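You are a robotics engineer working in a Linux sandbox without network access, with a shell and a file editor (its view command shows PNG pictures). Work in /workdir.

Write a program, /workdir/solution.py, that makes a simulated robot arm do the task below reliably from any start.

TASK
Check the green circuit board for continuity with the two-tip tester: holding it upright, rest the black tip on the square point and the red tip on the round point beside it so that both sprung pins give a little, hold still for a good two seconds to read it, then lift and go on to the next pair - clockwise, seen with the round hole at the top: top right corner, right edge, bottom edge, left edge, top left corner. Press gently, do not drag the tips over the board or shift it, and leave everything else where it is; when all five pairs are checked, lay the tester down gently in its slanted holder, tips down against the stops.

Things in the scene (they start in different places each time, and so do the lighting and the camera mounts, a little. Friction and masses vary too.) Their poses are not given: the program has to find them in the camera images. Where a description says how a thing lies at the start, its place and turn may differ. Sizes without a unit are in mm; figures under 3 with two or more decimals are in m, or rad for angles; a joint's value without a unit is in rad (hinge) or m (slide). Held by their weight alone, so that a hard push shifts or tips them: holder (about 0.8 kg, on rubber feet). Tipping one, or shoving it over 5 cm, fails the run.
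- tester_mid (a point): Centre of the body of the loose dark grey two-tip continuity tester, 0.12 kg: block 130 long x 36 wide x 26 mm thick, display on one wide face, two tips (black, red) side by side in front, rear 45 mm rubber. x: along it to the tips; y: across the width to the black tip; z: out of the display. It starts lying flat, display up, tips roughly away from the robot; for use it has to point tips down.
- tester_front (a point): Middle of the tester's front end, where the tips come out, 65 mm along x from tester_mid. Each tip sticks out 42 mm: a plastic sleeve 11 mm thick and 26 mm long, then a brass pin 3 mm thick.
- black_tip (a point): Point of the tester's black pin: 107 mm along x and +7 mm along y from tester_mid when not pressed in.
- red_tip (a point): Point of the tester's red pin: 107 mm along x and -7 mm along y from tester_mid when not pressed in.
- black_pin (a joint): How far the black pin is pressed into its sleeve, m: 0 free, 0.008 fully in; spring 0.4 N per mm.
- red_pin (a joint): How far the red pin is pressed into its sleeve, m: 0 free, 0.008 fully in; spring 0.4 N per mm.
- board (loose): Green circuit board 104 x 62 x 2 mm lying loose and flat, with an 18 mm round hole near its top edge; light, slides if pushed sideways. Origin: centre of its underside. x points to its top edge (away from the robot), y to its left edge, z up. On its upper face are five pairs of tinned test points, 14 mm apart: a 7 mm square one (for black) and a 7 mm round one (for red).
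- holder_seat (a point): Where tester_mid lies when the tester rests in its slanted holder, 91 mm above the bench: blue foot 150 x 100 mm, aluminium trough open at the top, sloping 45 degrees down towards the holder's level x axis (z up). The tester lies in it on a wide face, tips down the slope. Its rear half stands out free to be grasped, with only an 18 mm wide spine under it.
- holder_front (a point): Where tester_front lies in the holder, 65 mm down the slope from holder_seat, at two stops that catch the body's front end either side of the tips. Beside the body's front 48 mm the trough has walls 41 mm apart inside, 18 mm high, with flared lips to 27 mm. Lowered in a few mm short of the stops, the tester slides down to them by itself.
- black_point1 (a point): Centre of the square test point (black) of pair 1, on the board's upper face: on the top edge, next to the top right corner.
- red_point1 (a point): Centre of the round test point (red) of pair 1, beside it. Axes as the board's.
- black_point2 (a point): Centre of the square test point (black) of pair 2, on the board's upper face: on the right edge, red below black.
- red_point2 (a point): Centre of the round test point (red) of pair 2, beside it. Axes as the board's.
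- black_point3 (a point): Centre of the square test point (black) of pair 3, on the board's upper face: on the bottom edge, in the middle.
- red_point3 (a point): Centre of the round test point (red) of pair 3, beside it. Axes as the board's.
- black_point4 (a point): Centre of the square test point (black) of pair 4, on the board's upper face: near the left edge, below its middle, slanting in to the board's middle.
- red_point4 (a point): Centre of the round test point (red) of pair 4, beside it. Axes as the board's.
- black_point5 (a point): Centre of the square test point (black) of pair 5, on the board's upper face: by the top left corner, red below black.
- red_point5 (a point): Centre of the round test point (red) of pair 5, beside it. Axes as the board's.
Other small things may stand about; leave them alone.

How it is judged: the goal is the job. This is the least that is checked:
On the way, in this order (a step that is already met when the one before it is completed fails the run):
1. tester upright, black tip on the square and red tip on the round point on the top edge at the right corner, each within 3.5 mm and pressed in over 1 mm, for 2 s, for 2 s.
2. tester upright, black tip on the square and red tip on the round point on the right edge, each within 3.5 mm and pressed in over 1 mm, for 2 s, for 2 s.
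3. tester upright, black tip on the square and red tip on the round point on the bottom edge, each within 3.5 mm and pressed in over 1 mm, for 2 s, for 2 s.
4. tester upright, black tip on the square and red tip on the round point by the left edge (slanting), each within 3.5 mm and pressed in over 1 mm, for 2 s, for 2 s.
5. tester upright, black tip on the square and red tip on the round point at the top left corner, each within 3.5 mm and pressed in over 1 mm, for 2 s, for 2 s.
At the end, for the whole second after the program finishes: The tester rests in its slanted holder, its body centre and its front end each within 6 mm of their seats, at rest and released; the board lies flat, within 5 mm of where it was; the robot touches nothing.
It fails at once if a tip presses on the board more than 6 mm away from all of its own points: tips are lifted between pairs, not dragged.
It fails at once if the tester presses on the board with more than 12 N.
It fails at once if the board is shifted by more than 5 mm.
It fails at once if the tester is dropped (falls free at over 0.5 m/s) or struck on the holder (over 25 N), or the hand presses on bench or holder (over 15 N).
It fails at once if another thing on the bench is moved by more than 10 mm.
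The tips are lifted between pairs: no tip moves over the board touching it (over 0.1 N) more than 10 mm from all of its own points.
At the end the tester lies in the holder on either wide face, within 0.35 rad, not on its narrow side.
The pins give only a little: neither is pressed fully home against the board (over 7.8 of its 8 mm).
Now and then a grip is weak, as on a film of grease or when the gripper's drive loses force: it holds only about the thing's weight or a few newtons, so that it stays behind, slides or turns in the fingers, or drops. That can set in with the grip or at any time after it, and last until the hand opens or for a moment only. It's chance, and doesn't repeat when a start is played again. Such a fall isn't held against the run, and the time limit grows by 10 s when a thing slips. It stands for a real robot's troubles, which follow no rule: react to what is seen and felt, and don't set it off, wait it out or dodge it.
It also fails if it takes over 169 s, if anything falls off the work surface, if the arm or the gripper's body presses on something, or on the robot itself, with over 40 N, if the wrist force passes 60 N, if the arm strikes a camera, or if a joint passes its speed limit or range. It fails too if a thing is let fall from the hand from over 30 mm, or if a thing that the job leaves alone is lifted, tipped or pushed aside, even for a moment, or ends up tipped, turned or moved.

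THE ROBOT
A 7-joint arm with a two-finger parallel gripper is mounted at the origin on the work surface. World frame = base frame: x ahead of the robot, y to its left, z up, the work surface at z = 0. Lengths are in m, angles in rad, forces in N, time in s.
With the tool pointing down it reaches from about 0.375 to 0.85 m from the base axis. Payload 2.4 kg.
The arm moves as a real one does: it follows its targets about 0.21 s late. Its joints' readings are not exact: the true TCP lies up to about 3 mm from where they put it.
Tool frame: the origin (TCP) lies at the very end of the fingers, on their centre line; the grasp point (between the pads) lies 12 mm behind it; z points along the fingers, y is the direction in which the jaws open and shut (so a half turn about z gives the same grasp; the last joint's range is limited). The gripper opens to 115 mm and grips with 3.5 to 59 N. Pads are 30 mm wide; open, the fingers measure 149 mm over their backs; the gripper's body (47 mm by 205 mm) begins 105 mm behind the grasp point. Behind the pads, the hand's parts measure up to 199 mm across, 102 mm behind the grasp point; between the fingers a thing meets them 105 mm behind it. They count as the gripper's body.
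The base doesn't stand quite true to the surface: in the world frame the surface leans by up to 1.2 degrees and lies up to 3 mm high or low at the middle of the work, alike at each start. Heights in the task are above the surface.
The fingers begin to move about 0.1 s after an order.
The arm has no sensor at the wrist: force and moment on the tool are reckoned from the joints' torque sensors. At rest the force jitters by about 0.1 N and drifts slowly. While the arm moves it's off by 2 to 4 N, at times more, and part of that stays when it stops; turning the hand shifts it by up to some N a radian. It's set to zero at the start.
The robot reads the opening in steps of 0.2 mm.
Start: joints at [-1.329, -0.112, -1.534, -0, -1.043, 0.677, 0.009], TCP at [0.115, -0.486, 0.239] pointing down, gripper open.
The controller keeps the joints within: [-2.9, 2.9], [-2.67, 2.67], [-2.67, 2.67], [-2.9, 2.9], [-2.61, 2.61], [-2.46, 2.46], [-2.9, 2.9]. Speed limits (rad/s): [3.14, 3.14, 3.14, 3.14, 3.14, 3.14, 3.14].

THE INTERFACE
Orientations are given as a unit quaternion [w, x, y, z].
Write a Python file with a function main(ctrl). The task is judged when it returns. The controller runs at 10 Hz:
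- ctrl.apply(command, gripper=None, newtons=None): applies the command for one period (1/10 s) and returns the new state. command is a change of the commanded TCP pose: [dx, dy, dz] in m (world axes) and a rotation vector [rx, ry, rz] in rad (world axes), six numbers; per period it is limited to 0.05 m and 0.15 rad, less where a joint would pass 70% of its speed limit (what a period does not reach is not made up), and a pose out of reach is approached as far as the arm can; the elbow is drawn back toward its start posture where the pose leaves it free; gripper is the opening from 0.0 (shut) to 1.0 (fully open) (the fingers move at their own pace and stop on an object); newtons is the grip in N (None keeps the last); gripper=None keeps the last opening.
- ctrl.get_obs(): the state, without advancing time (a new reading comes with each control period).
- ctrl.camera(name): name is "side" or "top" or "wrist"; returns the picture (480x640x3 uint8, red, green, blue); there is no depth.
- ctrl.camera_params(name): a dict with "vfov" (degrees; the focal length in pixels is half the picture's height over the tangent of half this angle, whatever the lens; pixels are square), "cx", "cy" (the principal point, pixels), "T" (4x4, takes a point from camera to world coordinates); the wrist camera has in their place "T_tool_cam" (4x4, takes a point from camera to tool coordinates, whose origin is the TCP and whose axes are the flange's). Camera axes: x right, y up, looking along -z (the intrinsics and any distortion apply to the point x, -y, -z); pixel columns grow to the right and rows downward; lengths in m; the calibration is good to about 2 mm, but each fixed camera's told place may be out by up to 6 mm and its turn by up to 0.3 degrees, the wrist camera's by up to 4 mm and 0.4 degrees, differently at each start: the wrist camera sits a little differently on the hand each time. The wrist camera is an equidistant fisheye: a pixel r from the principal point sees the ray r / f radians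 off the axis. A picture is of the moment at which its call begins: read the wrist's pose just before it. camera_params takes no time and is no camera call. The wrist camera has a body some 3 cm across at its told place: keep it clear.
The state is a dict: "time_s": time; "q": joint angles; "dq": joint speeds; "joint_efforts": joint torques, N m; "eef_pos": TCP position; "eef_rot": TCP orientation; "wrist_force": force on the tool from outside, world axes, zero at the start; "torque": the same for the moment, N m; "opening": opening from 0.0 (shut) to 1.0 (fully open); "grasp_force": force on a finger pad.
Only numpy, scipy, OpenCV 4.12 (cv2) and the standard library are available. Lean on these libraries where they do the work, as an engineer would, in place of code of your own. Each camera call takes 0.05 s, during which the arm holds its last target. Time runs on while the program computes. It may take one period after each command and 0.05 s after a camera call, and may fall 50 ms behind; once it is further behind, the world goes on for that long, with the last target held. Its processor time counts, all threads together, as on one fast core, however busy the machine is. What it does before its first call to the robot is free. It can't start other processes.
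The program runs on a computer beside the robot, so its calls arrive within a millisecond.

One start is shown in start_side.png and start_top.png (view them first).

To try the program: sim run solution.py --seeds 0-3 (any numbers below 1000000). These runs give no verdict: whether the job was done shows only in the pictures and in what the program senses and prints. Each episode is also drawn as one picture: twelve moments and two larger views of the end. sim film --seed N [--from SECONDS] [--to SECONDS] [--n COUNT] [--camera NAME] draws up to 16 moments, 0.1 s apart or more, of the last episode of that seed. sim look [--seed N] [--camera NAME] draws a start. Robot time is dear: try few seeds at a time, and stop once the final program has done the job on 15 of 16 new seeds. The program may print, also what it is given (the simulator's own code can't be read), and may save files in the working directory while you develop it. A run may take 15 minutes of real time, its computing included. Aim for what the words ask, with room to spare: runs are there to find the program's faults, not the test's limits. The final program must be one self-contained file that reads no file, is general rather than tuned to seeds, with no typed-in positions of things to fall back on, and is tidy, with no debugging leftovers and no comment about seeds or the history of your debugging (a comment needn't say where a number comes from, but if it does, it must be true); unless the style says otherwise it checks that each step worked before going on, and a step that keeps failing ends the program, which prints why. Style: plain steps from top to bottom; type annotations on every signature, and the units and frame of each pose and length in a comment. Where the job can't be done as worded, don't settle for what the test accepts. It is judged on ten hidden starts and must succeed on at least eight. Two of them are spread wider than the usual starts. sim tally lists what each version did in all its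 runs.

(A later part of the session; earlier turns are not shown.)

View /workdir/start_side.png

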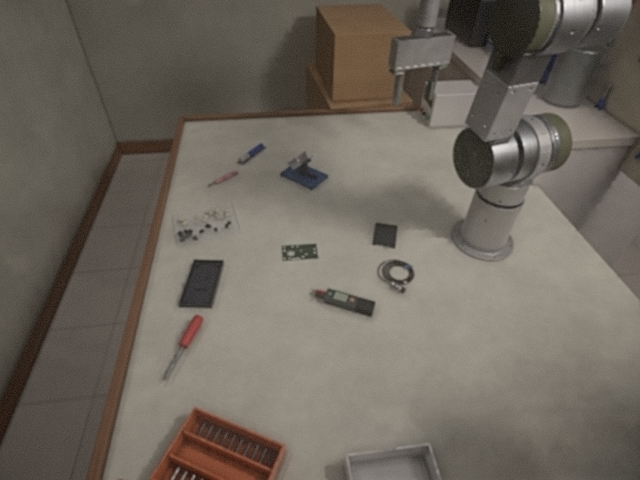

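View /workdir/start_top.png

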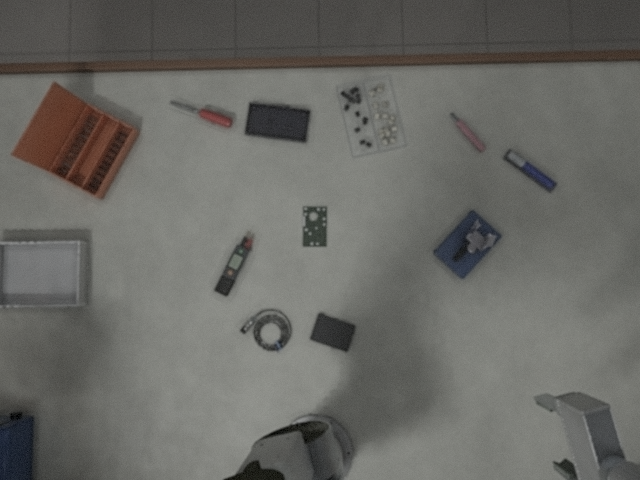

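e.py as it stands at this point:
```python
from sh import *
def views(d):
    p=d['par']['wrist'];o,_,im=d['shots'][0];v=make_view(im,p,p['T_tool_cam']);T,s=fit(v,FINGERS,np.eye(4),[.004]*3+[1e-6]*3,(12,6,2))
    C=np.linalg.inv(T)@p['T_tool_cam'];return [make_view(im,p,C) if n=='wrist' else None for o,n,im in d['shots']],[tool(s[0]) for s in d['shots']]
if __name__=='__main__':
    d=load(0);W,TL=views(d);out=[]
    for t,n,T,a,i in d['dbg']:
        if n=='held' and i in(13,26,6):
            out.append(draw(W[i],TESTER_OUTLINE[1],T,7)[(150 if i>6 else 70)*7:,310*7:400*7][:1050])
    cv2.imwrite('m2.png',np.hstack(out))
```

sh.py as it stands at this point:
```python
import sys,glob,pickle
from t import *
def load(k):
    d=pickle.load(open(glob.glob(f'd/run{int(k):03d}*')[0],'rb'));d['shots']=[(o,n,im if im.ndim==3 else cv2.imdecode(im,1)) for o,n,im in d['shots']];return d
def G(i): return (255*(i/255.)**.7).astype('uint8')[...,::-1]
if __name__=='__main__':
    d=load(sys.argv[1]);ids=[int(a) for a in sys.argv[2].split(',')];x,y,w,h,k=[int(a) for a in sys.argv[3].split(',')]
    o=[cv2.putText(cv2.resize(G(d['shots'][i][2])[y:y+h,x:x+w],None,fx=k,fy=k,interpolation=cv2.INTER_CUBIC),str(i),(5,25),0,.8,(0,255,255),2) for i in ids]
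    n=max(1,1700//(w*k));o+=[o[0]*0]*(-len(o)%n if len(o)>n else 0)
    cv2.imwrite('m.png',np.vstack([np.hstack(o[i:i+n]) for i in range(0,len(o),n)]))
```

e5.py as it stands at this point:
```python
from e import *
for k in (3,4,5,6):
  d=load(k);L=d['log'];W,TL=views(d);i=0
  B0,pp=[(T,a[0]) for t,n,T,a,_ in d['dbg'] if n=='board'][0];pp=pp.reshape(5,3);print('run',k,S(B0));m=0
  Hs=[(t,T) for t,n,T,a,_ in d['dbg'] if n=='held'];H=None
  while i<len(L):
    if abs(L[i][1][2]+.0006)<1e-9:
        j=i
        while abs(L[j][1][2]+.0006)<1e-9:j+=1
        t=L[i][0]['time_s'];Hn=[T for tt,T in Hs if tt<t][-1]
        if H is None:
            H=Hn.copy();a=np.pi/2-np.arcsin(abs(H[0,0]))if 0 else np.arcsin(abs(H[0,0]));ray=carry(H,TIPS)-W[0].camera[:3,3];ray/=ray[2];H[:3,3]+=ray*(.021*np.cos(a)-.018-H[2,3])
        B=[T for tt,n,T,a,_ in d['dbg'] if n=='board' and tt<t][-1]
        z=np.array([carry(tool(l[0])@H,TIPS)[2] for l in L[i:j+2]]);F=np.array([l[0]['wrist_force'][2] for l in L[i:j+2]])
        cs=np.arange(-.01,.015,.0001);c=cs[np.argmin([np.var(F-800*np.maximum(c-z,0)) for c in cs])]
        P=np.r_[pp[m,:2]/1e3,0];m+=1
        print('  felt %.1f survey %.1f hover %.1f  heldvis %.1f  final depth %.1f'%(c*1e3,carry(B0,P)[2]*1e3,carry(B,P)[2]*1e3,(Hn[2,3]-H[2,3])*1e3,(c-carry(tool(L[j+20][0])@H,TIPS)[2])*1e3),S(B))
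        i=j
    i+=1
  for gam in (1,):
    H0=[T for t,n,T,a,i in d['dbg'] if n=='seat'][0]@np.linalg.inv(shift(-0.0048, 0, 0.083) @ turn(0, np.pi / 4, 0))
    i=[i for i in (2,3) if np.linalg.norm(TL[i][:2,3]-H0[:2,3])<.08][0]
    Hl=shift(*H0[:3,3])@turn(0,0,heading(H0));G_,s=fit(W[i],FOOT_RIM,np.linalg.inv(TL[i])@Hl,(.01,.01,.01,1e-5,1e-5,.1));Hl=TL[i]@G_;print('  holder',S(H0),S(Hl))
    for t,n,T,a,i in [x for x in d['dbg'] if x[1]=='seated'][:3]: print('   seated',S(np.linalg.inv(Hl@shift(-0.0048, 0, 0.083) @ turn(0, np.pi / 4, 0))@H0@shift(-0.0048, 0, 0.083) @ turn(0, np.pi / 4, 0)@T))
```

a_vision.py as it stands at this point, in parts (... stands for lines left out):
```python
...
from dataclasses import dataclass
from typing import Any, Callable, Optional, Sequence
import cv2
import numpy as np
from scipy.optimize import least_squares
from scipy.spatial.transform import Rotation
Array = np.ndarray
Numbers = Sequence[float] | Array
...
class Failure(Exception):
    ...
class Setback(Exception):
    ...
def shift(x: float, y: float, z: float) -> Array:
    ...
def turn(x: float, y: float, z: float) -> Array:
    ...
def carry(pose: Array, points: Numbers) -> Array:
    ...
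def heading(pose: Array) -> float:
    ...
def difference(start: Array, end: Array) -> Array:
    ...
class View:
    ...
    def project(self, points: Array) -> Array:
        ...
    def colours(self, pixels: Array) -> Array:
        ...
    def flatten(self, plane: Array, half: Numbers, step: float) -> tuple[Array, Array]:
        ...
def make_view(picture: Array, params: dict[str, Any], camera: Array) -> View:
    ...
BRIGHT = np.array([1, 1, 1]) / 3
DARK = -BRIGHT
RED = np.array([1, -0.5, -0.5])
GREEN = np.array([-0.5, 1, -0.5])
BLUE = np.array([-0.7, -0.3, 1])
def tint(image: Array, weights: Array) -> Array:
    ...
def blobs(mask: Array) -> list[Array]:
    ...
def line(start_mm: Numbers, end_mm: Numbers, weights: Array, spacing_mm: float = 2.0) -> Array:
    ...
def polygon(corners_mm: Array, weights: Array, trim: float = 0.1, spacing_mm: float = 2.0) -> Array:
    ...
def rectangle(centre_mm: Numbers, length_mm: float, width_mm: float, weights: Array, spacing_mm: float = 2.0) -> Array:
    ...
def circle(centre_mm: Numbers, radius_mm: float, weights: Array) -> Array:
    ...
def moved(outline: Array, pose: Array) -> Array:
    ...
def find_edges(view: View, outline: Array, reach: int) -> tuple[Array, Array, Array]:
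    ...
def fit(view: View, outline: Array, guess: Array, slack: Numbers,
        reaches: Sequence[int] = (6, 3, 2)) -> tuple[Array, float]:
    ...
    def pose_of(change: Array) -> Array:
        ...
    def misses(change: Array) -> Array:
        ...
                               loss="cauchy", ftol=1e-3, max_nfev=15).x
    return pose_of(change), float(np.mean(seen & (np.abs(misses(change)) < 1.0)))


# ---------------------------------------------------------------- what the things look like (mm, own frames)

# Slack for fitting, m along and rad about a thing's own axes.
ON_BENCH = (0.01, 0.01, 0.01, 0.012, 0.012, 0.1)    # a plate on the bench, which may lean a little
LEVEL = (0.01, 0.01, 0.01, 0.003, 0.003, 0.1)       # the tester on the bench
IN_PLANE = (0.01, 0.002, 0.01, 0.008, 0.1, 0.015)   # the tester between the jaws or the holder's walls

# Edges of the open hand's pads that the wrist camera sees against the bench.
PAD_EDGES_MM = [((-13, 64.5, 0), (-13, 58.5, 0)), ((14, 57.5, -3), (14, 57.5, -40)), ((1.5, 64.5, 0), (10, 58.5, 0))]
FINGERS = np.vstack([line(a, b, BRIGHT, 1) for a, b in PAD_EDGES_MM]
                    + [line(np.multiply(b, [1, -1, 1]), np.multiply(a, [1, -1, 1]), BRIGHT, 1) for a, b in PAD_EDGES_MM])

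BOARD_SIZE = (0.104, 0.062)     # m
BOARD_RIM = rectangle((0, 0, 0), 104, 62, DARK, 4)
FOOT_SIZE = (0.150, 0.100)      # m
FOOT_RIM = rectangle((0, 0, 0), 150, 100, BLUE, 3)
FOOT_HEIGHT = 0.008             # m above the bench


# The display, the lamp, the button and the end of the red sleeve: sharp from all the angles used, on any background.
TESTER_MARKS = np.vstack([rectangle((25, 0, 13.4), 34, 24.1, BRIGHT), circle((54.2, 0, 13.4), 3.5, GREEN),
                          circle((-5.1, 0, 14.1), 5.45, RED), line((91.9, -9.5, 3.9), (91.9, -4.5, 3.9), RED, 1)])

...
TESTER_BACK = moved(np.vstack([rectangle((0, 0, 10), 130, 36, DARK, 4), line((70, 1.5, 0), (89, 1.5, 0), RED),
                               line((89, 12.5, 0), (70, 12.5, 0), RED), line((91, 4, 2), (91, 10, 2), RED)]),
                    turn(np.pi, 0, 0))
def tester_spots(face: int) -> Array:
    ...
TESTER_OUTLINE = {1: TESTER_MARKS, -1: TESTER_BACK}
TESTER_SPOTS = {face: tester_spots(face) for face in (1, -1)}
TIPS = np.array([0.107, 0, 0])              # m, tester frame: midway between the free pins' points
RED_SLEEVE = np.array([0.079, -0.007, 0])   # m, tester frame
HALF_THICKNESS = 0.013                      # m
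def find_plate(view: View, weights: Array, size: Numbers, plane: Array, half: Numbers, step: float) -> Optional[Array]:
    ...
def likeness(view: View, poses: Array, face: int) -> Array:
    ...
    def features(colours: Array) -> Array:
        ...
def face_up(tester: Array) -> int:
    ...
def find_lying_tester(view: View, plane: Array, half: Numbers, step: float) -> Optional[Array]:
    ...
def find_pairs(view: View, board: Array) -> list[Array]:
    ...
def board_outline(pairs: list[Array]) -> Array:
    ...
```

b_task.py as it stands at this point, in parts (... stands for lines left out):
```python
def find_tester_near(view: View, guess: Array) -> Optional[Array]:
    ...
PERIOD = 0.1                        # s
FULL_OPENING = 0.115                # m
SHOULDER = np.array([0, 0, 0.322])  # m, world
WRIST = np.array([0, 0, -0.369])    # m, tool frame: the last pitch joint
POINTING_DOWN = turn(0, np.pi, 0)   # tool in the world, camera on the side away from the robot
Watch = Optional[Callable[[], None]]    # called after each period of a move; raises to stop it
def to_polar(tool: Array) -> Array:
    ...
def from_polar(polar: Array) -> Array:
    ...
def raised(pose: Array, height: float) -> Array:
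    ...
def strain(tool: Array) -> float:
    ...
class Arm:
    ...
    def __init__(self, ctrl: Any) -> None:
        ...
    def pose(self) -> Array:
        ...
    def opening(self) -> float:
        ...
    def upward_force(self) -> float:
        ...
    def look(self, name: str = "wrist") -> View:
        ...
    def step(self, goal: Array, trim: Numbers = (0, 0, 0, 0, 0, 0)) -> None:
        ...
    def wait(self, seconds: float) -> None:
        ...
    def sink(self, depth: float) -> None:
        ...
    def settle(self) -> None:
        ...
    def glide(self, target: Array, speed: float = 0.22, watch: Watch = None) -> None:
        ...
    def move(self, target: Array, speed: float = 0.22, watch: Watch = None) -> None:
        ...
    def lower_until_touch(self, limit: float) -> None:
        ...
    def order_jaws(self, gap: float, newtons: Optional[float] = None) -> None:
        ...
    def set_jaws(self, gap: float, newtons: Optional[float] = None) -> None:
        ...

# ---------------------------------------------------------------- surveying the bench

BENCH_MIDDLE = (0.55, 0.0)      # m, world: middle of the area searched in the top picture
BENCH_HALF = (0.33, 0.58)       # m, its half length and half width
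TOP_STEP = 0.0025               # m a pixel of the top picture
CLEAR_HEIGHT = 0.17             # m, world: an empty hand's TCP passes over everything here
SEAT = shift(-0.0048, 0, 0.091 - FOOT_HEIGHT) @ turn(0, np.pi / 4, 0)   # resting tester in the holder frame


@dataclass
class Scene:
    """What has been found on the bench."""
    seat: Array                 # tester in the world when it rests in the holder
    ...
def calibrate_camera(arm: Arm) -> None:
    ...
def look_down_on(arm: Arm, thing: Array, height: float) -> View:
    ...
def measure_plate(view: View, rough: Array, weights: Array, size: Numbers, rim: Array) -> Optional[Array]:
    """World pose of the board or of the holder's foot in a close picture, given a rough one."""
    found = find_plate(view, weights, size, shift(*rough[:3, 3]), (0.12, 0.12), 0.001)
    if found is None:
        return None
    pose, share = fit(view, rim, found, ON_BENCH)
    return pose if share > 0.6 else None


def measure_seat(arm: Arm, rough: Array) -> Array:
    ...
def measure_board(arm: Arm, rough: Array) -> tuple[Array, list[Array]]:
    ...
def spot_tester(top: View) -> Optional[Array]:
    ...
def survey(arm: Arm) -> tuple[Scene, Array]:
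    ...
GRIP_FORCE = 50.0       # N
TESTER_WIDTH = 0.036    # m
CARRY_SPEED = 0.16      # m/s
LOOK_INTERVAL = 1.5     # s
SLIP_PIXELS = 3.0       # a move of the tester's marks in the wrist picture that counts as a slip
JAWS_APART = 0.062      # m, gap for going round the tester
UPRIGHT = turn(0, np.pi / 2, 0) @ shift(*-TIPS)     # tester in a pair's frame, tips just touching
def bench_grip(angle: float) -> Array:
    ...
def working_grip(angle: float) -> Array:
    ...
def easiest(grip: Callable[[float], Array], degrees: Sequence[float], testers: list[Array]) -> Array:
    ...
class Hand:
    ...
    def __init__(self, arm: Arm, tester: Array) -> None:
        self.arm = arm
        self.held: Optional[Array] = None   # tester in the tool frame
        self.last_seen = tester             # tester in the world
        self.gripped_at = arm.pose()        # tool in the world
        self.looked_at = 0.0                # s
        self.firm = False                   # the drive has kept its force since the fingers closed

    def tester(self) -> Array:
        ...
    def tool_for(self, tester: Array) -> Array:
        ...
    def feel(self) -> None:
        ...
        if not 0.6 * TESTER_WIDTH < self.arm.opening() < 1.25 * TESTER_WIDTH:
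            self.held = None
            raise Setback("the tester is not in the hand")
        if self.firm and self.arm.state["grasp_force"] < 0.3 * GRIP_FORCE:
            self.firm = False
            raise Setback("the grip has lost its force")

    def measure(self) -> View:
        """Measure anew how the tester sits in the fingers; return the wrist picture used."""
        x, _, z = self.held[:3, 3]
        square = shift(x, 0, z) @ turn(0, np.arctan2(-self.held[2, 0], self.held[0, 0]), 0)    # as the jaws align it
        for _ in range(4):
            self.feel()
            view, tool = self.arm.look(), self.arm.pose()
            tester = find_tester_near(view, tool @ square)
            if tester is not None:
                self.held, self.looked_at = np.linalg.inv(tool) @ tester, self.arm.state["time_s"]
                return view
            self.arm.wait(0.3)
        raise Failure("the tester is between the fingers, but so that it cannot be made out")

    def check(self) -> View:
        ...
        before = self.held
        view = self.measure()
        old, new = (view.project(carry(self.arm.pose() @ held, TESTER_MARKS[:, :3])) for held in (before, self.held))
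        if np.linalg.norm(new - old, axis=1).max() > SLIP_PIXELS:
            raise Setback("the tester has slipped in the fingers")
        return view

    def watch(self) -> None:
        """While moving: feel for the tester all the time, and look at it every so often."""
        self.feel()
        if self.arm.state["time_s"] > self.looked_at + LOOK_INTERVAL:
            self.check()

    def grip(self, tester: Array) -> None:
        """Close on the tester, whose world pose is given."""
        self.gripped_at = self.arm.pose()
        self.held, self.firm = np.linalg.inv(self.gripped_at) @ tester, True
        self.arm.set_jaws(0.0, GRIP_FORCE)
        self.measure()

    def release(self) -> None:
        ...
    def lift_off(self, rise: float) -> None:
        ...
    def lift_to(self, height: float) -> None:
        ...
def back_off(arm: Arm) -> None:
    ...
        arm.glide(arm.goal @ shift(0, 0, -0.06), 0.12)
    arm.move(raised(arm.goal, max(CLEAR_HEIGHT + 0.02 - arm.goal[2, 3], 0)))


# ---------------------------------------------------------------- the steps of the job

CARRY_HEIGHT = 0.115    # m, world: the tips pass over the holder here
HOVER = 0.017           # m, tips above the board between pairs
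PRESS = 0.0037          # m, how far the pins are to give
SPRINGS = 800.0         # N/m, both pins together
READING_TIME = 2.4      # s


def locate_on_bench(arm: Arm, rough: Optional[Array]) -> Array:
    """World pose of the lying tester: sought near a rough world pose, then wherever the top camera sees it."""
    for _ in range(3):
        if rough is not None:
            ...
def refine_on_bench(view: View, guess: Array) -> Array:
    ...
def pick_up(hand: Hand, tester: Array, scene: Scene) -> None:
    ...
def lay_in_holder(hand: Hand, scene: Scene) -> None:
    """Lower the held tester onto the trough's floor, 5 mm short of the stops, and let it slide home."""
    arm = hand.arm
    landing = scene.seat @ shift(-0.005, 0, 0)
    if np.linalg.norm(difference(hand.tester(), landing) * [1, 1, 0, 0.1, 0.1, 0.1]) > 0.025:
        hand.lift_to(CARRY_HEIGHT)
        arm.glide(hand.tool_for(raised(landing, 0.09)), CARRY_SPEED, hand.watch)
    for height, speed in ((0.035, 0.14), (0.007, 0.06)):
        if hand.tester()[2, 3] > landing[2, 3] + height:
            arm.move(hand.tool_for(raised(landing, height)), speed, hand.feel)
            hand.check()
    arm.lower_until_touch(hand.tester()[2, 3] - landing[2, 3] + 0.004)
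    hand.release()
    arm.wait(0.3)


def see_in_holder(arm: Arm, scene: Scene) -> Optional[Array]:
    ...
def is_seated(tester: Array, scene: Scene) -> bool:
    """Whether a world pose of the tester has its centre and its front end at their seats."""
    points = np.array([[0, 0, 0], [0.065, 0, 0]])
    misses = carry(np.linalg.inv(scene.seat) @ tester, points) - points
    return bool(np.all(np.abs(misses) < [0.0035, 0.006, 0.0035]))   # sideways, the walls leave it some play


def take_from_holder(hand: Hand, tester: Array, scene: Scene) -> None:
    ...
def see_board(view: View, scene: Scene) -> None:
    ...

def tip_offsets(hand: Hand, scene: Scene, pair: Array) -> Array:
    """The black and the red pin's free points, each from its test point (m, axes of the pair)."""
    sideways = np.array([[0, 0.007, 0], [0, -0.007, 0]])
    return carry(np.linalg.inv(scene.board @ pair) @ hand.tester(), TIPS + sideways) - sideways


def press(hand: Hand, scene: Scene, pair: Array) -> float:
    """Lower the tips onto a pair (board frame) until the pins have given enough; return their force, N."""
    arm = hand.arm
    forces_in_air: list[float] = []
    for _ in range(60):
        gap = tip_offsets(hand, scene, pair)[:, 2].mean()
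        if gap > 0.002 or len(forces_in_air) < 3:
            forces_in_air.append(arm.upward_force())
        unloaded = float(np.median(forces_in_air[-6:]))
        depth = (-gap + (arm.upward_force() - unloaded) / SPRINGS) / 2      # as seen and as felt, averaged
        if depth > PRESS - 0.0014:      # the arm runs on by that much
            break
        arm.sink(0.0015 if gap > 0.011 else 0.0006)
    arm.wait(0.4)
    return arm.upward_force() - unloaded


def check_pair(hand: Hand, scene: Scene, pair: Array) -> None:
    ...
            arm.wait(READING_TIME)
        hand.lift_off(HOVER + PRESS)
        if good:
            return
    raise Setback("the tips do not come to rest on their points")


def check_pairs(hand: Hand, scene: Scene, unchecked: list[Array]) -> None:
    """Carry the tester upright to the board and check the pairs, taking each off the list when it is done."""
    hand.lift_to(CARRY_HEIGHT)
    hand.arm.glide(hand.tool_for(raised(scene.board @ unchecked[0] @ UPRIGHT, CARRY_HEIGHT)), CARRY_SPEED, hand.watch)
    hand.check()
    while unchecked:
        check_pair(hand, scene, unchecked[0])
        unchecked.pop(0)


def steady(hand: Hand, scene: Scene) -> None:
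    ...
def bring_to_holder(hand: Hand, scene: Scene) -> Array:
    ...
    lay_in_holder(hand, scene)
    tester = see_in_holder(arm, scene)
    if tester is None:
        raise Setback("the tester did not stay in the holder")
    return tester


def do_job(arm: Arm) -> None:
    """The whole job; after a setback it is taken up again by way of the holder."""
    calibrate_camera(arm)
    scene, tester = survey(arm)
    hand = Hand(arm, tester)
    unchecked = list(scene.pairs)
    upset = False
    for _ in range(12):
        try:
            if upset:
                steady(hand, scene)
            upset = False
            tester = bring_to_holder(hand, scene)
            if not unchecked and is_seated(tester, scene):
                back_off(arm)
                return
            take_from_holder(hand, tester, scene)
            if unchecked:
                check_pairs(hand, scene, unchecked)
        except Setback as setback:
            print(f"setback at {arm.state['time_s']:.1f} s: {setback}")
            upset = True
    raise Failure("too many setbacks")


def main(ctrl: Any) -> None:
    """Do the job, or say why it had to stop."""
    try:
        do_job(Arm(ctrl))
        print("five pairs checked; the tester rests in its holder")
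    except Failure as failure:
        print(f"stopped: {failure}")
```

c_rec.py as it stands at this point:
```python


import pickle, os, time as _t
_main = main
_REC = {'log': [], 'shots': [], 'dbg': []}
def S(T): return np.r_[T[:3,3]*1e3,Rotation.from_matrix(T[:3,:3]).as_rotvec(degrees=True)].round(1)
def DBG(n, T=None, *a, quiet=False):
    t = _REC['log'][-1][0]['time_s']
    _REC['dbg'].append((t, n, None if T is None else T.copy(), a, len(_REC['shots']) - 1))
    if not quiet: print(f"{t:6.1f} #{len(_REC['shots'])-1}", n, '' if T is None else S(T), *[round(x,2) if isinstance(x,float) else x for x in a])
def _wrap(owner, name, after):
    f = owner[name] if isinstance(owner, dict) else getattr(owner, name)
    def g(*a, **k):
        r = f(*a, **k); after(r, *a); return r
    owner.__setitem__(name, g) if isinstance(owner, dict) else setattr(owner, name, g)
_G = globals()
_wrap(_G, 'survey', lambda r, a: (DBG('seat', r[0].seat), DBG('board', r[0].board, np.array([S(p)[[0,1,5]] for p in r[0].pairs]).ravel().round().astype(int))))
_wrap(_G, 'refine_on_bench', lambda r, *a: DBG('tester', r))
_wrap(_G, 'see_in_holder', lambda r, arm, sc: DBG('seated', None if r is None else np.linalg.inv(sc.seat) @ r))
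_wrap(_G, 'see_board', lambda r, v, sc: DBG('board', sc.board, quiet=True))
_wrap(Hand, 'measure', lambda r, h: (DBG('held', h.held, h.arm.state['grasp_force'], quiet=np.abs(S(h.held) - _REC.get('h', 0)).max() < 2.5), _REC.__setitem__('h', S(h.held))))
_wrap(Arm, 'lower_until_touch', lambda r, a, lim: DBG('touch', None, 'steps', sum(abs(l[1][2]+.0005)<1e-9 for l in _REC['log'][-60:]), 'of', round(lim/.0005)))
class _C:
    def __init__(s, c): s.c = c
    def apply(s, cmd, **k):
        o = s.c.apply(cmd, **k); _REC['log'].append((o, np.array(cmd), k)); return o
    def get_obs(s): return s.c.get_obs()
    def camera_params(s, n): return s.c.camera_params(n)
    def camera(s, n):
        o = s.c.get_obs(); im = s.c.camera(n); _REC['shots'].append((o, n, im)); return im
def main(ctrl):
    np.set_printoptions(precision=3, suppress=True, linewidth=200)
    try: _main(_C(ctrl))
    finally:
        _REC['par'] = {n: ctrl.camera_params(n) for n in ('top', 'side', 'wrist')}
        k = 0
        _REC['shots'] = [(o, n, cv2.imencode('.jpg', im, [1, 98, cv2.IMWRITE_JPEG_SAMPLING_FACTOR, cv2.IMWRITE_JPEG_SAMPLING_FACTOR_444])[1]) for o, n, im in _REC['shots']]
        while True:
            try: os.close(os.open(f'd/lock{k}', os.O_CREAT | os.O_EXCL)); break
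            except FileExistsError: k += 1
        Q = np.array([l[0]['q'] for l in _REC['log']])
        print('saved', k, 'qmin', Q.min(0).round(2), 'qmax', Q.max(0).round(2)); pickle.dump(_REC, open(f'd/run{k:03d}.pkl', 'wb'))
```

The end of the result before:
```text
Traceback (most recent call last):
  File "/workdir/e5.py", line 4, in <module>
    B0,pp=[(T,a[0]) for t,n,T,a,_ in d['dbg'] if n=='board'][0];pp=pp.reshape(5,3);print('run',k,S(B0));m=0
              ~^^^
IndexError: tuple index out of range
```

```bash
cd /workdir; sed -i "s/if n=='board'\]\[0\];pp/if n=='board' and a][0];pp/" e5.py; python3 e5.py
```

```text
run 3 [533.8  46.8   1.3   0.   -0.    2.4]
  felt 2.0 survey 1.3 hover 2.3  heldvis -0.9  final depth 4.7 [533.5  46.7   2.5   0.4   0.2   2.5]
  felt 1.5 survey 1.3 hover 1.0  heldvis -1.1  final depth 4.8 [534.   47.    1.3   0.6  -0.1   2.3]
  felt 3.1 survey 1.3 hover 2.0  heldvis -0.7  final depth 5.2 [533.7  47.1   2.    0.9  -0.    2.4]
  felt 3.0 survey 1.3 hover 2.8  heldvis -0.9  final depth 5.0 [534.2  46.9   2.7   0.8  -0.4   2.3]
  felt 2.2 survey 1.3 hover 2.4  heldvis -0.9  final depth 4.1 [534.3  46.7   1.7   1.   -0.4   2.2]
  holder [594.  168.4   8.1   1.5  -0.3  -9. ] [593.9 168.5   9.    0.   -0.   -9. ]
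   seated [-1.4 -1.3 -0.5  1.  -0.4  0.9]
   seated [-1.8 -2.   0.1  0.8 -0.4  1.3]
run 4 [491.3 120.9   2.5   0.2  -0.2  17.3]
  felt 4.5 survey 2.6 hover 3.5  heldvis -4.1  final depth 7.6 [491.1 121.    3.3   0.3  -0.3  17.5]
  felt 3.9 survey 2.4 hover 2.4  heldvis -2.8  final depth 7.1 [490.1 121.    2.6   0.5  -0.   17.3]
  felt 3.6 survey 2.3 hover 2.7  heldvis -3.5  final depth 7.1 [491.1 121.1   2.9   0.4  -0.4  17.4]
  felt 4.9 survey 2.5 hover 3.7  heldvis -2.6  final depth 6.4 [490.9 120.8   3.6   0.6  -0.6  17.3]
  felt 4.2 survey 2.7 hover 3.7  heldvis -2.6  final depth 5.5 [490.4 120.8   3.2   0.7  -0.3  17.3]
  holder [533.5 250.7  10.    0.9  -2.3   1.4] [534.1 251.   10.3   0.   -0.    1.2]
   seated [-2.6 -1.4  1.3  0.3  0.2  0.7]
   seated [-4.9 -1.5  1.3  0.3 -0.4  1. ]
   seated [-4.8 -1.7  1.1  0.2 -0.5  0.7]
run 5 [641.   65.4   1.2   0.1  -0.1 -10.8]
  felt 3.9 survey 1.2 hover 2.4  heldvis -2.0  final depth 6.4 [641.   65.3   2.6   0.2   0.2 -10.7]
  felt 3.2 survey 1.2 hover 1.0  heldvis -3.3  final depth 8.4 [642.1  65.9   1.4   0.8   0.2 -10.8]
  felt 3.9 survey 1.2 hover 1.9  heldvis -2.2  final depth 7.7 [641.2  66.1   1.8   0.9   0.1 -10.8]
  felt 3.6 survey 1.2 hover 2.7  heldvis -3.0  final depth 6.1 [642.   65.8   2.5   0.8  -0.2 -10.9]
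  felt 4.6 survey 1.3 hover 2.3  heldvis -2.9  final depth 7.6 [642.5  65.3   1.7   0.9  -0.3 -10.9]
  holder [ 424.5 -258.2    4.6    1.3    0.6  -15.3] [ 424.4 -258.     4.6    0.     0.   -15.4]
   seated [-1.3 -1.4  2.5  0.7  1.   0.6]
   seated [-3.1 -2.2  1.  -0.1  0.2  0.9]
   seated [-3.8 -2.   1.5  0.7  0.2  0.7]
run 6 [485.9  31.9   1.9   0.1  -0.   24.2]
  felt 3.4 survey 1.9 hover 2.1  heldvis -0.3  final depth 5.1 [485.9  32.1   2.    0.   -0.2  24.4]
  felt 2.7 survey 1.9 hover 1.3  heldvis 0.3  final depth 5.0 [484.7  32.3   1.6   0.8  -0.1  24.2]
  felt 3.2 survey 1.9 hover 2.2  heldvis -0.8  final depth 4.8 [486.3  32.5   2.3   0.3  -0.   24.4]
  felt 3.8 survey 1.9 hover 2.9  heldvis -0.0  final depth 4.8 [485.9  32.1   2.8   0.3  -0.3  24.3]
  felt 4.0 survey 2.0 hover 3.2  heldvis 0.2  final depth 5.0 [485.3  32.    2.7   0.7  -0.3  24.2]
  holder [512.7 299.6   9.5   3.1  -2.3 -19.8] [513.4 299.7   9.6   0.   -0.  -19.9]
   seated [-4.1 -3.5 -0.   1.8 -0.3  4.6]
   seated [-5.  -2.   0.7  0.7 -0.   1.9]
   seated [-5.1 -4.   0.4  0.7 -0.3  3.1]
```

```bash
cd /workdir; python3 - <<'E'
from e import *
for k in (3,4,5,6):
  d=load(k);L=d['log'];seat=[T for t,n,T,a,i in d['dbg'] if n=='seat'][0];print(k)
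  for t,n,T,a,i in [x for x in d['dbg'] if x[1]=='seated'][:4]:
    H=[T for tt,n,T,a,_ in d['dbg'] if n=='held' and tt<t][-1]
    m=max(j for j,l in enumerate(L) if l[0]['time_s']<t and l[2].get('gripper'))
    print('  ',S(np.linalg.inv(seat)@tool(L[m][0])@H),'->',S(T),'F',np.round([l[0]['wrist_force'][2]-L[m-9][0]['wrist_force'][2] for l in L[m-8:m+6]],1))
E
python3 sh.py 5 12,13,38,39 290,60,150,200,2 ; cp m.png m2.png; python3 sh.py 5 38,39,43 300,140,110,120,5
```

View /workdir/m.png

```text
3
   [-5.5  0.5  0.3 -0.1 -0.1  0.1] -> [-1.8  0.9  0.3 -0.  -0.1 -0.2] F [ 0.  -0.1 -0.   0.4  0.8  2.9  5.7  6.4  6.4  1.2  1.3  1.4  1.1  1.3]
   [-4.4  0.2  0.9  0.1 -0.2  0.3] -> [-2.3  0.3  1.  -0.2 -0.   0.3] F [ 0.1 -0.1  0.   0.5  1.1  1.7  2.8  2.9  2.9  0.6  1.   0.6  1.1  0.7]
4
   [-8.5  0.5  3.4 -0.  -0.1  0.1] -> [-0.1  0.3  4.5 -0.1  2.5 -0.1] F [0.  0.2 0.2 0.4 1.2 3.4 6.  6.9 7.1 1.2 1.2 1.1 1.2 1.1]
   [-8.3  0.   5.3  0.  -0.2  0. ] -> [-2.4  0.2  4.6 -0.1  1.9  0.2] F [-0.1 -0.2 -0.   0.3  0.8  1.7  2.6  3.   3.1  1.1  1.5  1.   1.2  0.7]
   [-8.6  0.   5.1 -0.  -0.4 -0. ] -> [-2.3  0.1  4.4 -0.3  1.8 -0.1] F [ 0.3  0.6  1.   1.3  1.8  2.4  3.2  3.3  3.2 -1.1 -0.3 -0.9 -0.3 -0.9]
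   [-8.8  0.1  5.1 -0.1 -0.2  0.1] -> [-2.4  0.3  4.6 -0.1  1.8 -0.1] F [ 0.6  0.7  1.2  1.4  1.8  2.4  3.1  3.1  3.1 -2.1 -1.  -2.  -1.4 -2.4]
5
   [-6.6  0.   1.5 -0.  -0.4  0. ] -> [-2.   0.8  1.8 -0.1  0.4 -0.4] F [-0.1 -0.2 -0.4 -0.3 -0.2  1.4  2.9  3.   3.1  0.6  1.   0.7  0.8  0.4]
   [-4.4 -0.2  0.7 -0.2 -0.2 -0.1] -> [-3.8 -0.   0.2 -0.9 -0.5 -0.1] F [ 0.   0.   0.3  0.9  1.6  4.2  7.9  8.1  8.2 -0.2  1.   0.3  1.2  0.7]
   [-4.5 -0.4  0.7 -0.1 -0.2 -0.1] -> [-4.6  0.2  0.7 -0.2 -0.4 -0.3] F [-0.   0.   0.2  0.7  1.3  1.9  4.   4.   4.1  1.2  1.7  1.4  1.7  1.6]
   [-4.3 -0.4  0.5 -0.  -0.2  0. ] -> [-4.5 -0.3  0.6 -0.8 -0.3 -0.1] F [-0.2  0.   0.4  0.6  1.2  2.7  5.5  6.1  6.1  0.7  0.7  0.1  0.3  0.2]
6
   [-8.4  1.2  3.4  0.   0.   0.1] -> [-1.4  1.4  3.2 -0.1  2.1  2.3] F [ 0.3  0.6  1.   1.3  1.6  3.3  5.2  5.5  5.6 -1.7 -1.2 -1.6 -1.7 -1.9]
   [-4.1  2.2  2.4  0.   1.8  1.9] -> [-2.2  3.   3.9 -1.3  2.3 -0.4] F [-0.   0.   0.1  0.3  0.9  1.7  1.9  1.2  1.4  1.6  1.1  1.3  1.2  1.3]
   [-9.3  1.   4.8 -0.1 -0.1 -0.1] -> [-2.4  1.1  3.7 -1.3  2.1  0.8] F [ 0.1  0.3  0.4  0.6  0.9  2.2  3.7  4.1  4.1  0.3  0.7  0.   0.4 -0.2]
   [-9.2  0.8  4.9  0.1 -0.2  0.1] -> [-2.8  0.6  3.8 -1.2  2.2  1.8] F [ 0.2  0.6  1.   1.3  2.1  2.7  3.3  3.5  3.5 -0.7  0.4 -0.6  0.3 -0.6]
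```

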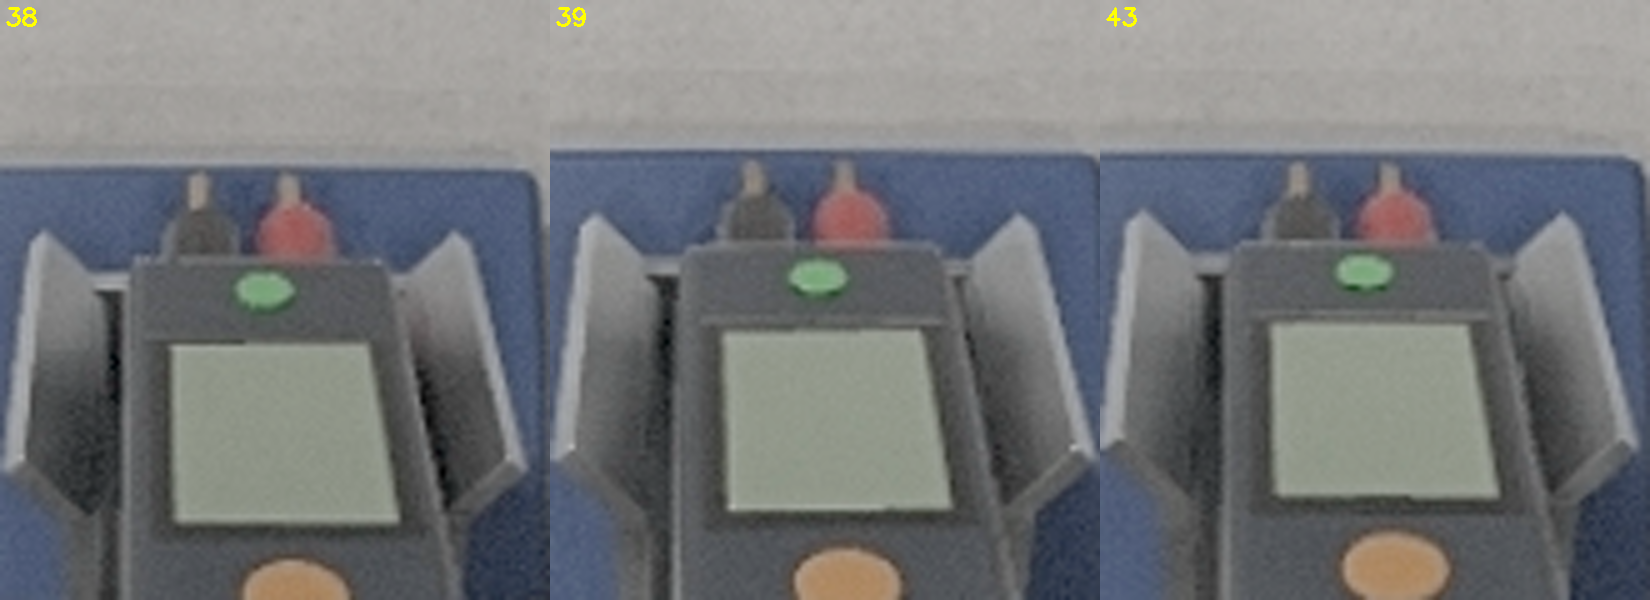

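```bash
cd /workdir; cat > ed.py <<'E'
class Ed:
    def __init__(s,f): s.f=f;s.s=open(f).read()
    def rep(s,a,b):
        assert s.s.count(a)==1,(s.s.count(a),a); s.s=s.s.replace(a,b); s.save()
    def between(s,a,b,new):
        i=s.s.index(a);j=s.s.index(b,i);s.s=s.s[:i]+new+s.s[j:]; s.save()
    def save(s): open(s.f,'w').write(s.s)
E
python3 - <<'E'
from ed import Ed
e=Ed('a_vision.py')
e.between("ON_BENCH = ","IN_PLANE","LEVEL = (0.01, 0.01, 0.01, 1e-6, 1e-6, 0.1)         # a thing that lies flat on the bench\n")
e.rep("FOOT_HEIGHT = 0.008 ","FOOT_HEIGHT = 0.007 ")
e=Ed('b_task.py')
e.rep("fit(view, rim, found, ON_BENCH)","fit(view, rim, found, LEVEL)")
e.rep("shift(-0.0048, 0,","shift(-0.006, 0,")
e.rep("""        self.last_seen = tester             # tester in the world
""","""        self.settled = np.eye(4)            # tester in the tool frame, as it sat after the grip or the last slip
        self.last_seen = tester             # tester in the world
""")
e.between("    def measure(self)","    def watch(self)",'''    def see(self) -> tuple[View, Array]:
        """A wrist picture, and the tester in the tool frame as it shows there."""
        x, _, z = self.held[:3, 3]
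        square = shift(x, 0, z) @ turn(0, np.arctan2(-self.held[2, 0], self.held[0, 0]), 0)    # as the jaws align it
        for _ in range(4):
            self.feel()
            view, tool = self.arm.look(), self.arm.pose()
            tester = find_tester_near(view, tool @ square)
            if tester is not None:
                self.looked_at = self.arm.state["time_s"]
                return view, np.linalg.inv(tool) @ tester
            self.arm.wait(0.3)
        raise Failure("the tester is between the fingers, but so that it cannot be made out")

    def line_of_sight(self) -> Array:
        """Unit vector from the wrist camera to the tips, tool frame."""
        sight = carry(self.held, TIPS) - self.arm.mount[:3, 3]
        return sight / np.linalg.norm(sight)

    def adopt(self, seen: Array) -> None:
        """Take over a seen pose (tool frame) but for its distance from the camera, which a picture tells poorly."""
        sight = self.line_of_sight()
        farther = np.clip(sight @ (carry(self.held, TIPS) - carry(seen, TIPS)), -0.006, 0.006)
        self.held = shift(*farther * sight) @ seen

    def correct_by_touch(self, lower: float) -> None:
        """Correct the distance from the camera, given that the tips were felt to be lower (m) than thought."""
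        sight = self.line_of_sight()
        self.held = shift(*sight * lower / -(self.arm.pose()[2, :3] @ sight)) @ self.held

    def measure(self) -> tuple[View, bool]:
        """Measure anew how the tester sits; return the wrist picture used, and whether it has slipped."""
        view, seen = self.see()
        old, new = (view.project(carry(self.arm.pose() @ pose, TESTER_MARKS[:, :3])) for pose in (self.settled, seen))
        slipped = bool(np.linalg.norm(new - old, axis=1).max() > SLIP_PIXELS)
        if slipped:
            self.held = self.settled = seen
        else:
            self.adopt(seen)
        return view, slipped

    def check(self) -> View:
        """Check that the tester has not moved in the fingers; return the wrist picture used."""
        view, slipped = self.measure()
        if slipped:
            raise Setback("the tester has slipped in the fingers")
        return view

''')
e.rep("""        self.arm.set_jaws(0.0, GRIP_FORCE)
        self.measure()
""","""        self.arm.set_jaws(0.0, GRIP_FORCE)
        _, self.settled = self.see()
        self.adopt(self.settled)
""")
e.rep("5 mm short of the stops","6 mm short of the stops")
e.rep("shift(-0.005, 0, 0)","shift(-0.006, 0, 0)")
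e.rep("[0.0035, 0.006, 0.0035]))   # sideways, the walls leave it some play","[0.007, 0.007, 0.004]))     # m: the fit's scatter and the walls' play")
e.rep("HOVER = 0.017 ","HOVER = 0.019 ")
e.rep("PRESS = 0.0037 ","PRESS = 0.0035 ")
e.between("def press(","def check_pairs",'''def felt_contact(gaps: list[float], forces: list[float]) -> float:
    """The seen gap (m) at which the pins met the board: where the force (N) begins to rise at the springs' rate."""
    candidates = np.arange(-0.010, 0.010, 0.0001)
    unloaded = np.array(forces) - SPRINGS * np.maximum(candidates[:, None] - np.array(gaps), 0)
    cost = len(gaps) * unloaded.var(axis=1) / FORCE_NOISE ** 2 + (candidates / GAP_DOUBT) ** 2
    return float(candidates[cost.argmin()])


def press(hand: Hand, scene: Scene, pair: Array) -> tuple[float, float, float]:
    """Lower the tips onto a pair (board frame) until the pins have given enough.

    Returns the seen gap at which they touched (m), how far they are pressed in (m) and their force (N).
    """
    def gap() -> float:
        return float(tip_offsets(hand, scene, pair)[:, 2].mean())

    arm = hand.arm
    for _ in range(6):      # the joints' friction turns over during the first few mm, and upsets the force
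        arm.sink(0.0013)
    gaps: list[float] = []
    forces: list[float] = []
    for _ in range(45):
        arm.sink(0.0005)
        hand.feel()
        if gap() < 0.010:
            gaps.append(gap())
            forces.append(arm.upward_force())
        if gap() < -0.007 or (len(gaps) > 6 and felt_contact(gaps, forces) - gap() > PRESS - RUN_ON):
            break
    if not gaps:
        raise Setback("the tips do not get near the board")
    arm.wait(0.4)
    contact = felt_contact(gaps, forces)
    unloaded = np.mean(np.array(forces) - SPRINGS * np.maximum(contact - np.array(gaps), 0))
    return contact, contact - gap(), float(arm.upward_force() - unloaded)


def check_pair(hand: Hand, scene: Scene, pair: Array) -> None:
    """Rest the tips on a pair (board frame), hold still for the reading, and lift them."""
    arm = hand.arm
    for _ in range(3):
        arm.move(hand.tool_for(raised(scene.board @ pair @ UPRIGHT, HOVER)), 0.2, hand.feel)
        see_board(hand.check(), scene)
        arm.glide(hand.tool_for(raised(scene.board @ pair @ UPRIGHT, HOVER - 0.001)))
        contact, depth, force = press(hand, scene, pair)
        see_board(hand.check(), scene)
        hand.correct_by_touch(0.8 * contact)
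        aside = np.linalg.norm(tip_offsets(hand, scene, pair)[:, :2], axis=1).max()
        good = aside < 0.002 and 0.002 < depth < 0.006 and force > 1.6
        print(f"{'reading' if good else 'poor contact'}: tips {aside * 1000:.1f} mm off centre, "
              f"pins in by {depth * 1000:.1f} mm, {force:.1f} N")
        for _ in range(round(READING_TIME / PERIOD) if good else 0):
            arm.wait(PERIOD)
            hand.feel()
        hand.lift_off(HOVER + PRESS)
        if good:
            return
    raise Setback("the tips do not come to rest on their points")


''')
e.rep("READING_TIME = 2.4 ","RUN_ON = 0.0016         # m, how far the arm goes on after a slow descent is called off\nFORCE_NOISE = 0.3       # N, during a slow descent\nGAP_DOUBT = 0.002       # m, how far the seen gap between tips and board may be out\nREADING_TIME = 2.4 ")
e.between("def do_job","def main",'''def do_job(arm: Arm) -> None:
    """The whole job; after a setback it is taken up again by way of the holder."""
    calibrate_camera(arm)
    scene, tester = survey(arm)
    hand = Hand(arm, tester)
    unchecked = list(scene.pairs)
    upset, laid_again = False, False
    for _ in range(12):
        try:
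            if upset:
                steady(hand, scene)
            upset = False
            tester = bring_to_holder(hand, scene)
            if unchecked:
                take_from_holder(hand, tester, scene)
                check_pairs(hand, scene, unchecked)
            elif is_seated(tester, scene):
                back_off(arm)
                return
            elif not laid_again:
                laid_again = True
                take_from_holder(hand, tester, scene)
            else:
                back_off(arm)
                raise Failure("the tester does not settle against the holder's stops")
        except Setback as setback:
            print(f"setback at {arm.state['time_s']:.1f} s: {setback}")
            upset = True
    raise Failure("too many setbacks")


''')
e=Ed('c_rec.py')
e.rep("_wrap(Arm,","_wrap(_G, 'press', lambda r, *a: DBG('press', None, 'contact', r[0] * 1e3))\n_wrap(Arm,")
E
sed -i 's/ON_BENCH/LEVEL/g' t.py
cat a_vision.py b_task.py c_rec.py > dev.py; time sim run dev.py --seeds 5,7,12,13
```

```text
seed 5: ran (101.53 s, 0.08 s of it while the program computed)
  peaks (forces smoothed over 0.04 s; joint_speed as a share of its limit): {'wrist_N': 2.77, 'joint_speed': 0.29}
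  printed:
       5.8 #3 seat [528.1 250.7  93.8  -0.5  45.    1.2]
       5.8 #3 board [491.3 120.9   2.4   0.   -0.   17.3] [ 45 -16   0  13 -24 -90 -44   0   0 -13  17 -45  39  24 -90]
       9.2 #4 tester [ 503.7 -241.9   11.     0.     0.   -37.4]
      11.3 #5 tester [ 503.8 -241.2    9.9    0.     0.   -37.3]
      13.9 #7 held [  -9.1   -0.4   -1.     0.2 -164.8   -0.3] 47.53
      19.7 #10 held [  -9.    -1.    -1.2   -0.4 -164.7   -4.3] 47.54
      20.9 #11 held [ -10.    -0.4   -1.5   -0.  -167.4   -0.2] 47.54
    setback at 20.9 s: the tester has slipped in the fingers
      23.1 #12 touch  steps 15 of 20
      24.1 #13 seated [-1.2  0.3  1.2 -0.1  0.   0.6]
      27.4 #15 held [  -7.8   -0.1   -0.5    0.1 -117.    -0.2] 50.0
    setback at 27.4 s: the tester has slipped in the fingers
      30.6 #16 touch  steps 25 of 30
      31.2 #17 seated [-3.2  0.8  1.5 -0.1 -0.5  0.6]
      33.4 #19 held [ -10.4   -0.    -0.1   -0.3 -117.8    0.2] 50.0
      41.0 #22 press  contact 3.8
    poor contact: tips 2.3 mm off centre, pins in by 3.1 mm, 2.8 N
      41.8 #24 held [ -10.8   -0.3    3.2   -0.3 -117.6    0.1] 50.0
      46.5 #25 press  contact -0.5
    reading: tips 0.5 mm off centre, pins in by 3.3 mm, 2.8 N
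      57.0 #28 press  contact -0.0
    reading: tips 0.3 mm off centre, pins in by 3.1 mm, 2.7 N
      67.0 #31 press  contact 1.3
    reading: tips 0.7 mm off centre, pins in by 3.1 mm, 2.0 N
      76.5 #34 press  contact -1.1
    reading: tips 0.2 mm off centre, pins in by 3.2 mm, 2.5 N
      85.7 #37 press  contact 0.8
    reading: tips 0.5 mm off centre, pins in by 3.2 mm, 2.4 N
      97.4 #43 touch  steps 18 of 22
      98.3 #44 seated [-3.9  0.   1.9  0.1 -0.5  0.2]
    five pairs checked; the tester rests in its holder
    saved 10 qmin [-1.33 -0.28 -2.02 -0.18 -1.07  0.18 -0.06] qmax [ 0.62  0.68 -0.86  0.46 -0.78  1.23  1.23]
seed 7: ran (93.15 s, 0.05 s of it while the program computed)
  peaks (forces smoothed over 0.04 s; joint_speed as a share of its limit): {'wrist_N': 3.7, 'joint_speed': 0.31}
  printed:
       5.2 #3 seat [ 418.6 -256.5   88.6    6.    44.7  -14.5]
       5.2 #3 board [641.   65.4   1.1   0.   -0.  -10.8] [ 45 -16   0  13 -24 -90 -44   0   0 -13  17 -46  39  24 -90]
       8.2 #4 tester [475.3 309.1  18.1  -0.    0.   -0.1]
      10.8 #5 tester [475.1 310.3  18.2  -0.    0.   -0. ]
      13.2 #7 held [  -8.7    0.3   -1.7    0.  -164.3   -0.1] 50.0
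      22.6 #12 touch  steps 11 of 22
      23.4 #13 seated [ 0.4 -0.4  1.7 -0.1  0.5  0.3]
      26.9 #15 held [  -7.7    0.2    0.9    0.5 -115.2   -0.3] 50.0
      35.9 #19 press  contact 0.3
    reading: tips 0.4 mm off centre, pins in by 3.5 mm, 2.8 N
      46.0 #22 press  contact 1.5
    reading: tips 1.1 mm off centre, pins in by 3.3 mm, 2.5 N
      56.5 #25 press  contact -0.2
    reading: tips 0.1 mm off centre, pins in by 3.0 mm, 2.2 N
      66.0 #28 press  contact -0.3
    reading: tips 0.7 mm off centre, pins in by 3.4 mm, 2.6 N
      75.4 #31 press  contact 0.2
    reading: tips 0.2 mm off centre, pins in by 3.3 mm, 2.8 N
      89.0 #38 touch  steps 19 of 21
      90.0 #39 seated [-1.3 -0.7  1.1 -0.4  0.1  0. ]
    five pairs checked; the tester rests in its holder
    saved 9 qmin [-1.33 -0.61 -2.18 -0.21 -1.09  0.18 -0.49] qmax [ 0.74  0.95 -0.4   0.46 -0.63  1.56  1.61]
seed 12: ran (93.82 s, 0.23 s of it while the program computed)
  peaks (forces smoothed over 0.04 s; joint_speed as a share of its limit): {'wrist_N': 2.32, 'joint_speed': 0.32}
  printed:
       5.0 #3 seat [ 446.8 -273.9   89.1    1.7   45.    -4. ]
       5.0 #3 board [469.6 -40.3   2.    0.   -0.  -12.8] [ 45 -16   0  13 -24 -90 -44   0   0 -13  17 -45  39  24 -90]
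       8.0 #4 tester [497.2 366.   18.1   0.   -0.   -1.7]
      10.6 #5 tester [496.5 366.6  18.7   0.   -0.   -1.7]
      13.1 #7 held [  -8.6   -0.5    0.1    0.  -165.4    0.2] 50.0
      23.6 #12 touch  steps 20 of 23
      24.6 #13 seated [ 0.8 -0.2 -0.7  0.1 -0.3  0.3]
      27.9 #15 held [  -9.2   -0.3    0.1    0.2 -117.9    0.3] 50.0
      36.4 #19 press  contact -0.3
    reading: tips 0.5 mm off centre, pins in by 3.0 mm, 2.4 N
      46.6 #22 press  contact 0.5
    reading: tips 0.6 mm off centre, pins in by 3.3 mm, 2.9 N
      56.9 #25 press  contact 0.2
    reading: tips 0.4 mm off centre, pins in by 3.0 mm, 2.6 N
      66.5 #28 press  contact -1.3
    reading: tips 0.1 mm off centre, pins in by 3.0 mm, 2.2 N
      75.6 #31 press  contact 0.6
    reading: tips 0.2 mm off centre, pins in by 3.3 mm, 2.7 N
      89.5 #38 touch  steps 22 of 22
      90.5 #39 seated [-0.  -0.3 -1.2  0.1 -0.3  0.3]
    five pairs checked; the tester rests in its holder
    saved 7 qmin [-1.33 -0.41 -2.03 -0.22 -1.13  0.26 -0.71] qmax [ 0.8   0.55 -1.03  0.49 -0.75  1.15  1.34]
seed 13: ran (94.32 s, 0.07 s of it while the program computed)
  peaks (forces smoothed over 0.04 s; joint_speed as a share of its limit): {'wrist_N': 2.65, 'joint_speed': 0.33}
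  printed:
       5.0 #3 seat [ 527.4 -241.    88.1    2.4   45.    -5.9]
       5.0 #3 board [618.7 -13.3   0.7   0.   -0.  -35.9] [ 45 -16   0  13 -24 -90 -44   0   0 -13  17 -45  39  24 -90]
       8.1 #4 tester [499.  315.8  16.9  -0.   -0.   -8.6]
      10.8 #5 tester [497.7 316.9  17.2   0.   -0.   -8.5]
      13.3 #7 held [  -8.2   -0.1    0.2    0.3 -165.6    0.4] 50.0
      16.4 #9 held [  -8.2    0.3    0.3    0.5 -165.5    3.4] 50.0
      18.0 #10 held [  -8.2   -0.1    0.3    0.1 -165.6    0.1] 50.0
      23.1 #12 touch  steps 20 of 22
      24.1 #13 seated [-0.1 -0.3 -1.   0.1 -0.7  0.3]
      27.4 #15 held [ -10.    -0.    -0.2    0.2 -117.7   -0.4] 50.0
      36.4 #19 press  contact -0.0
    reading: tips 0.9 mm off centre, pins in by 3.4 mm, 2.5 N
      46.6 #22 press  contact 0.7
    reading: tips 0.3 mm off centre, pins in by 3.1 mm, 2.8 N
      56.9 #25 press  contact 0.5
    reading: tips 0.1 mm off centre, pins in by 3.3 mm, 2.7 N
      66.0 #28 press  contact 1.1
    reading: tips 0.6 mm off centre, pins in by 3.1 mm, 2.2 N
      75.8 #31 press  contact -2.6
    reading: tips 1.9 mm off centre, pins in by 3.2 mm, 2.9 N
      79.0 #33 held [ -10.6    0.2   -0.6    0.9 -117.5    0.5] 50.0
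      90.1 #39 touch  steps 20 of 22
      91.0 #40 seated [-0.   0.1 -0.8  0.1 -0.6  0.1]
    five pairs checked; the tester rests in its holder
    saved 8 qmin [-1.33 -0.28 -1.93 -0.23 -1.05  0.26 -0.48] qmax [ 0.75  0.82 -0.61  0.49 -0.74  1.4   1.83]
seed 5 drawn, picture: /workdir/pics/film_23_5.png
seed 7 drawn, picture: /workdir/pics/film_23_7.png
seed 12 drawn, picture: /workdir/pics/film_23_12.png
seed 13 drawn, picture: /workdir/pics/film_23_13.png
4 run

real	3m35.995s
user	0m0.065s
sys	0m0.013s
```

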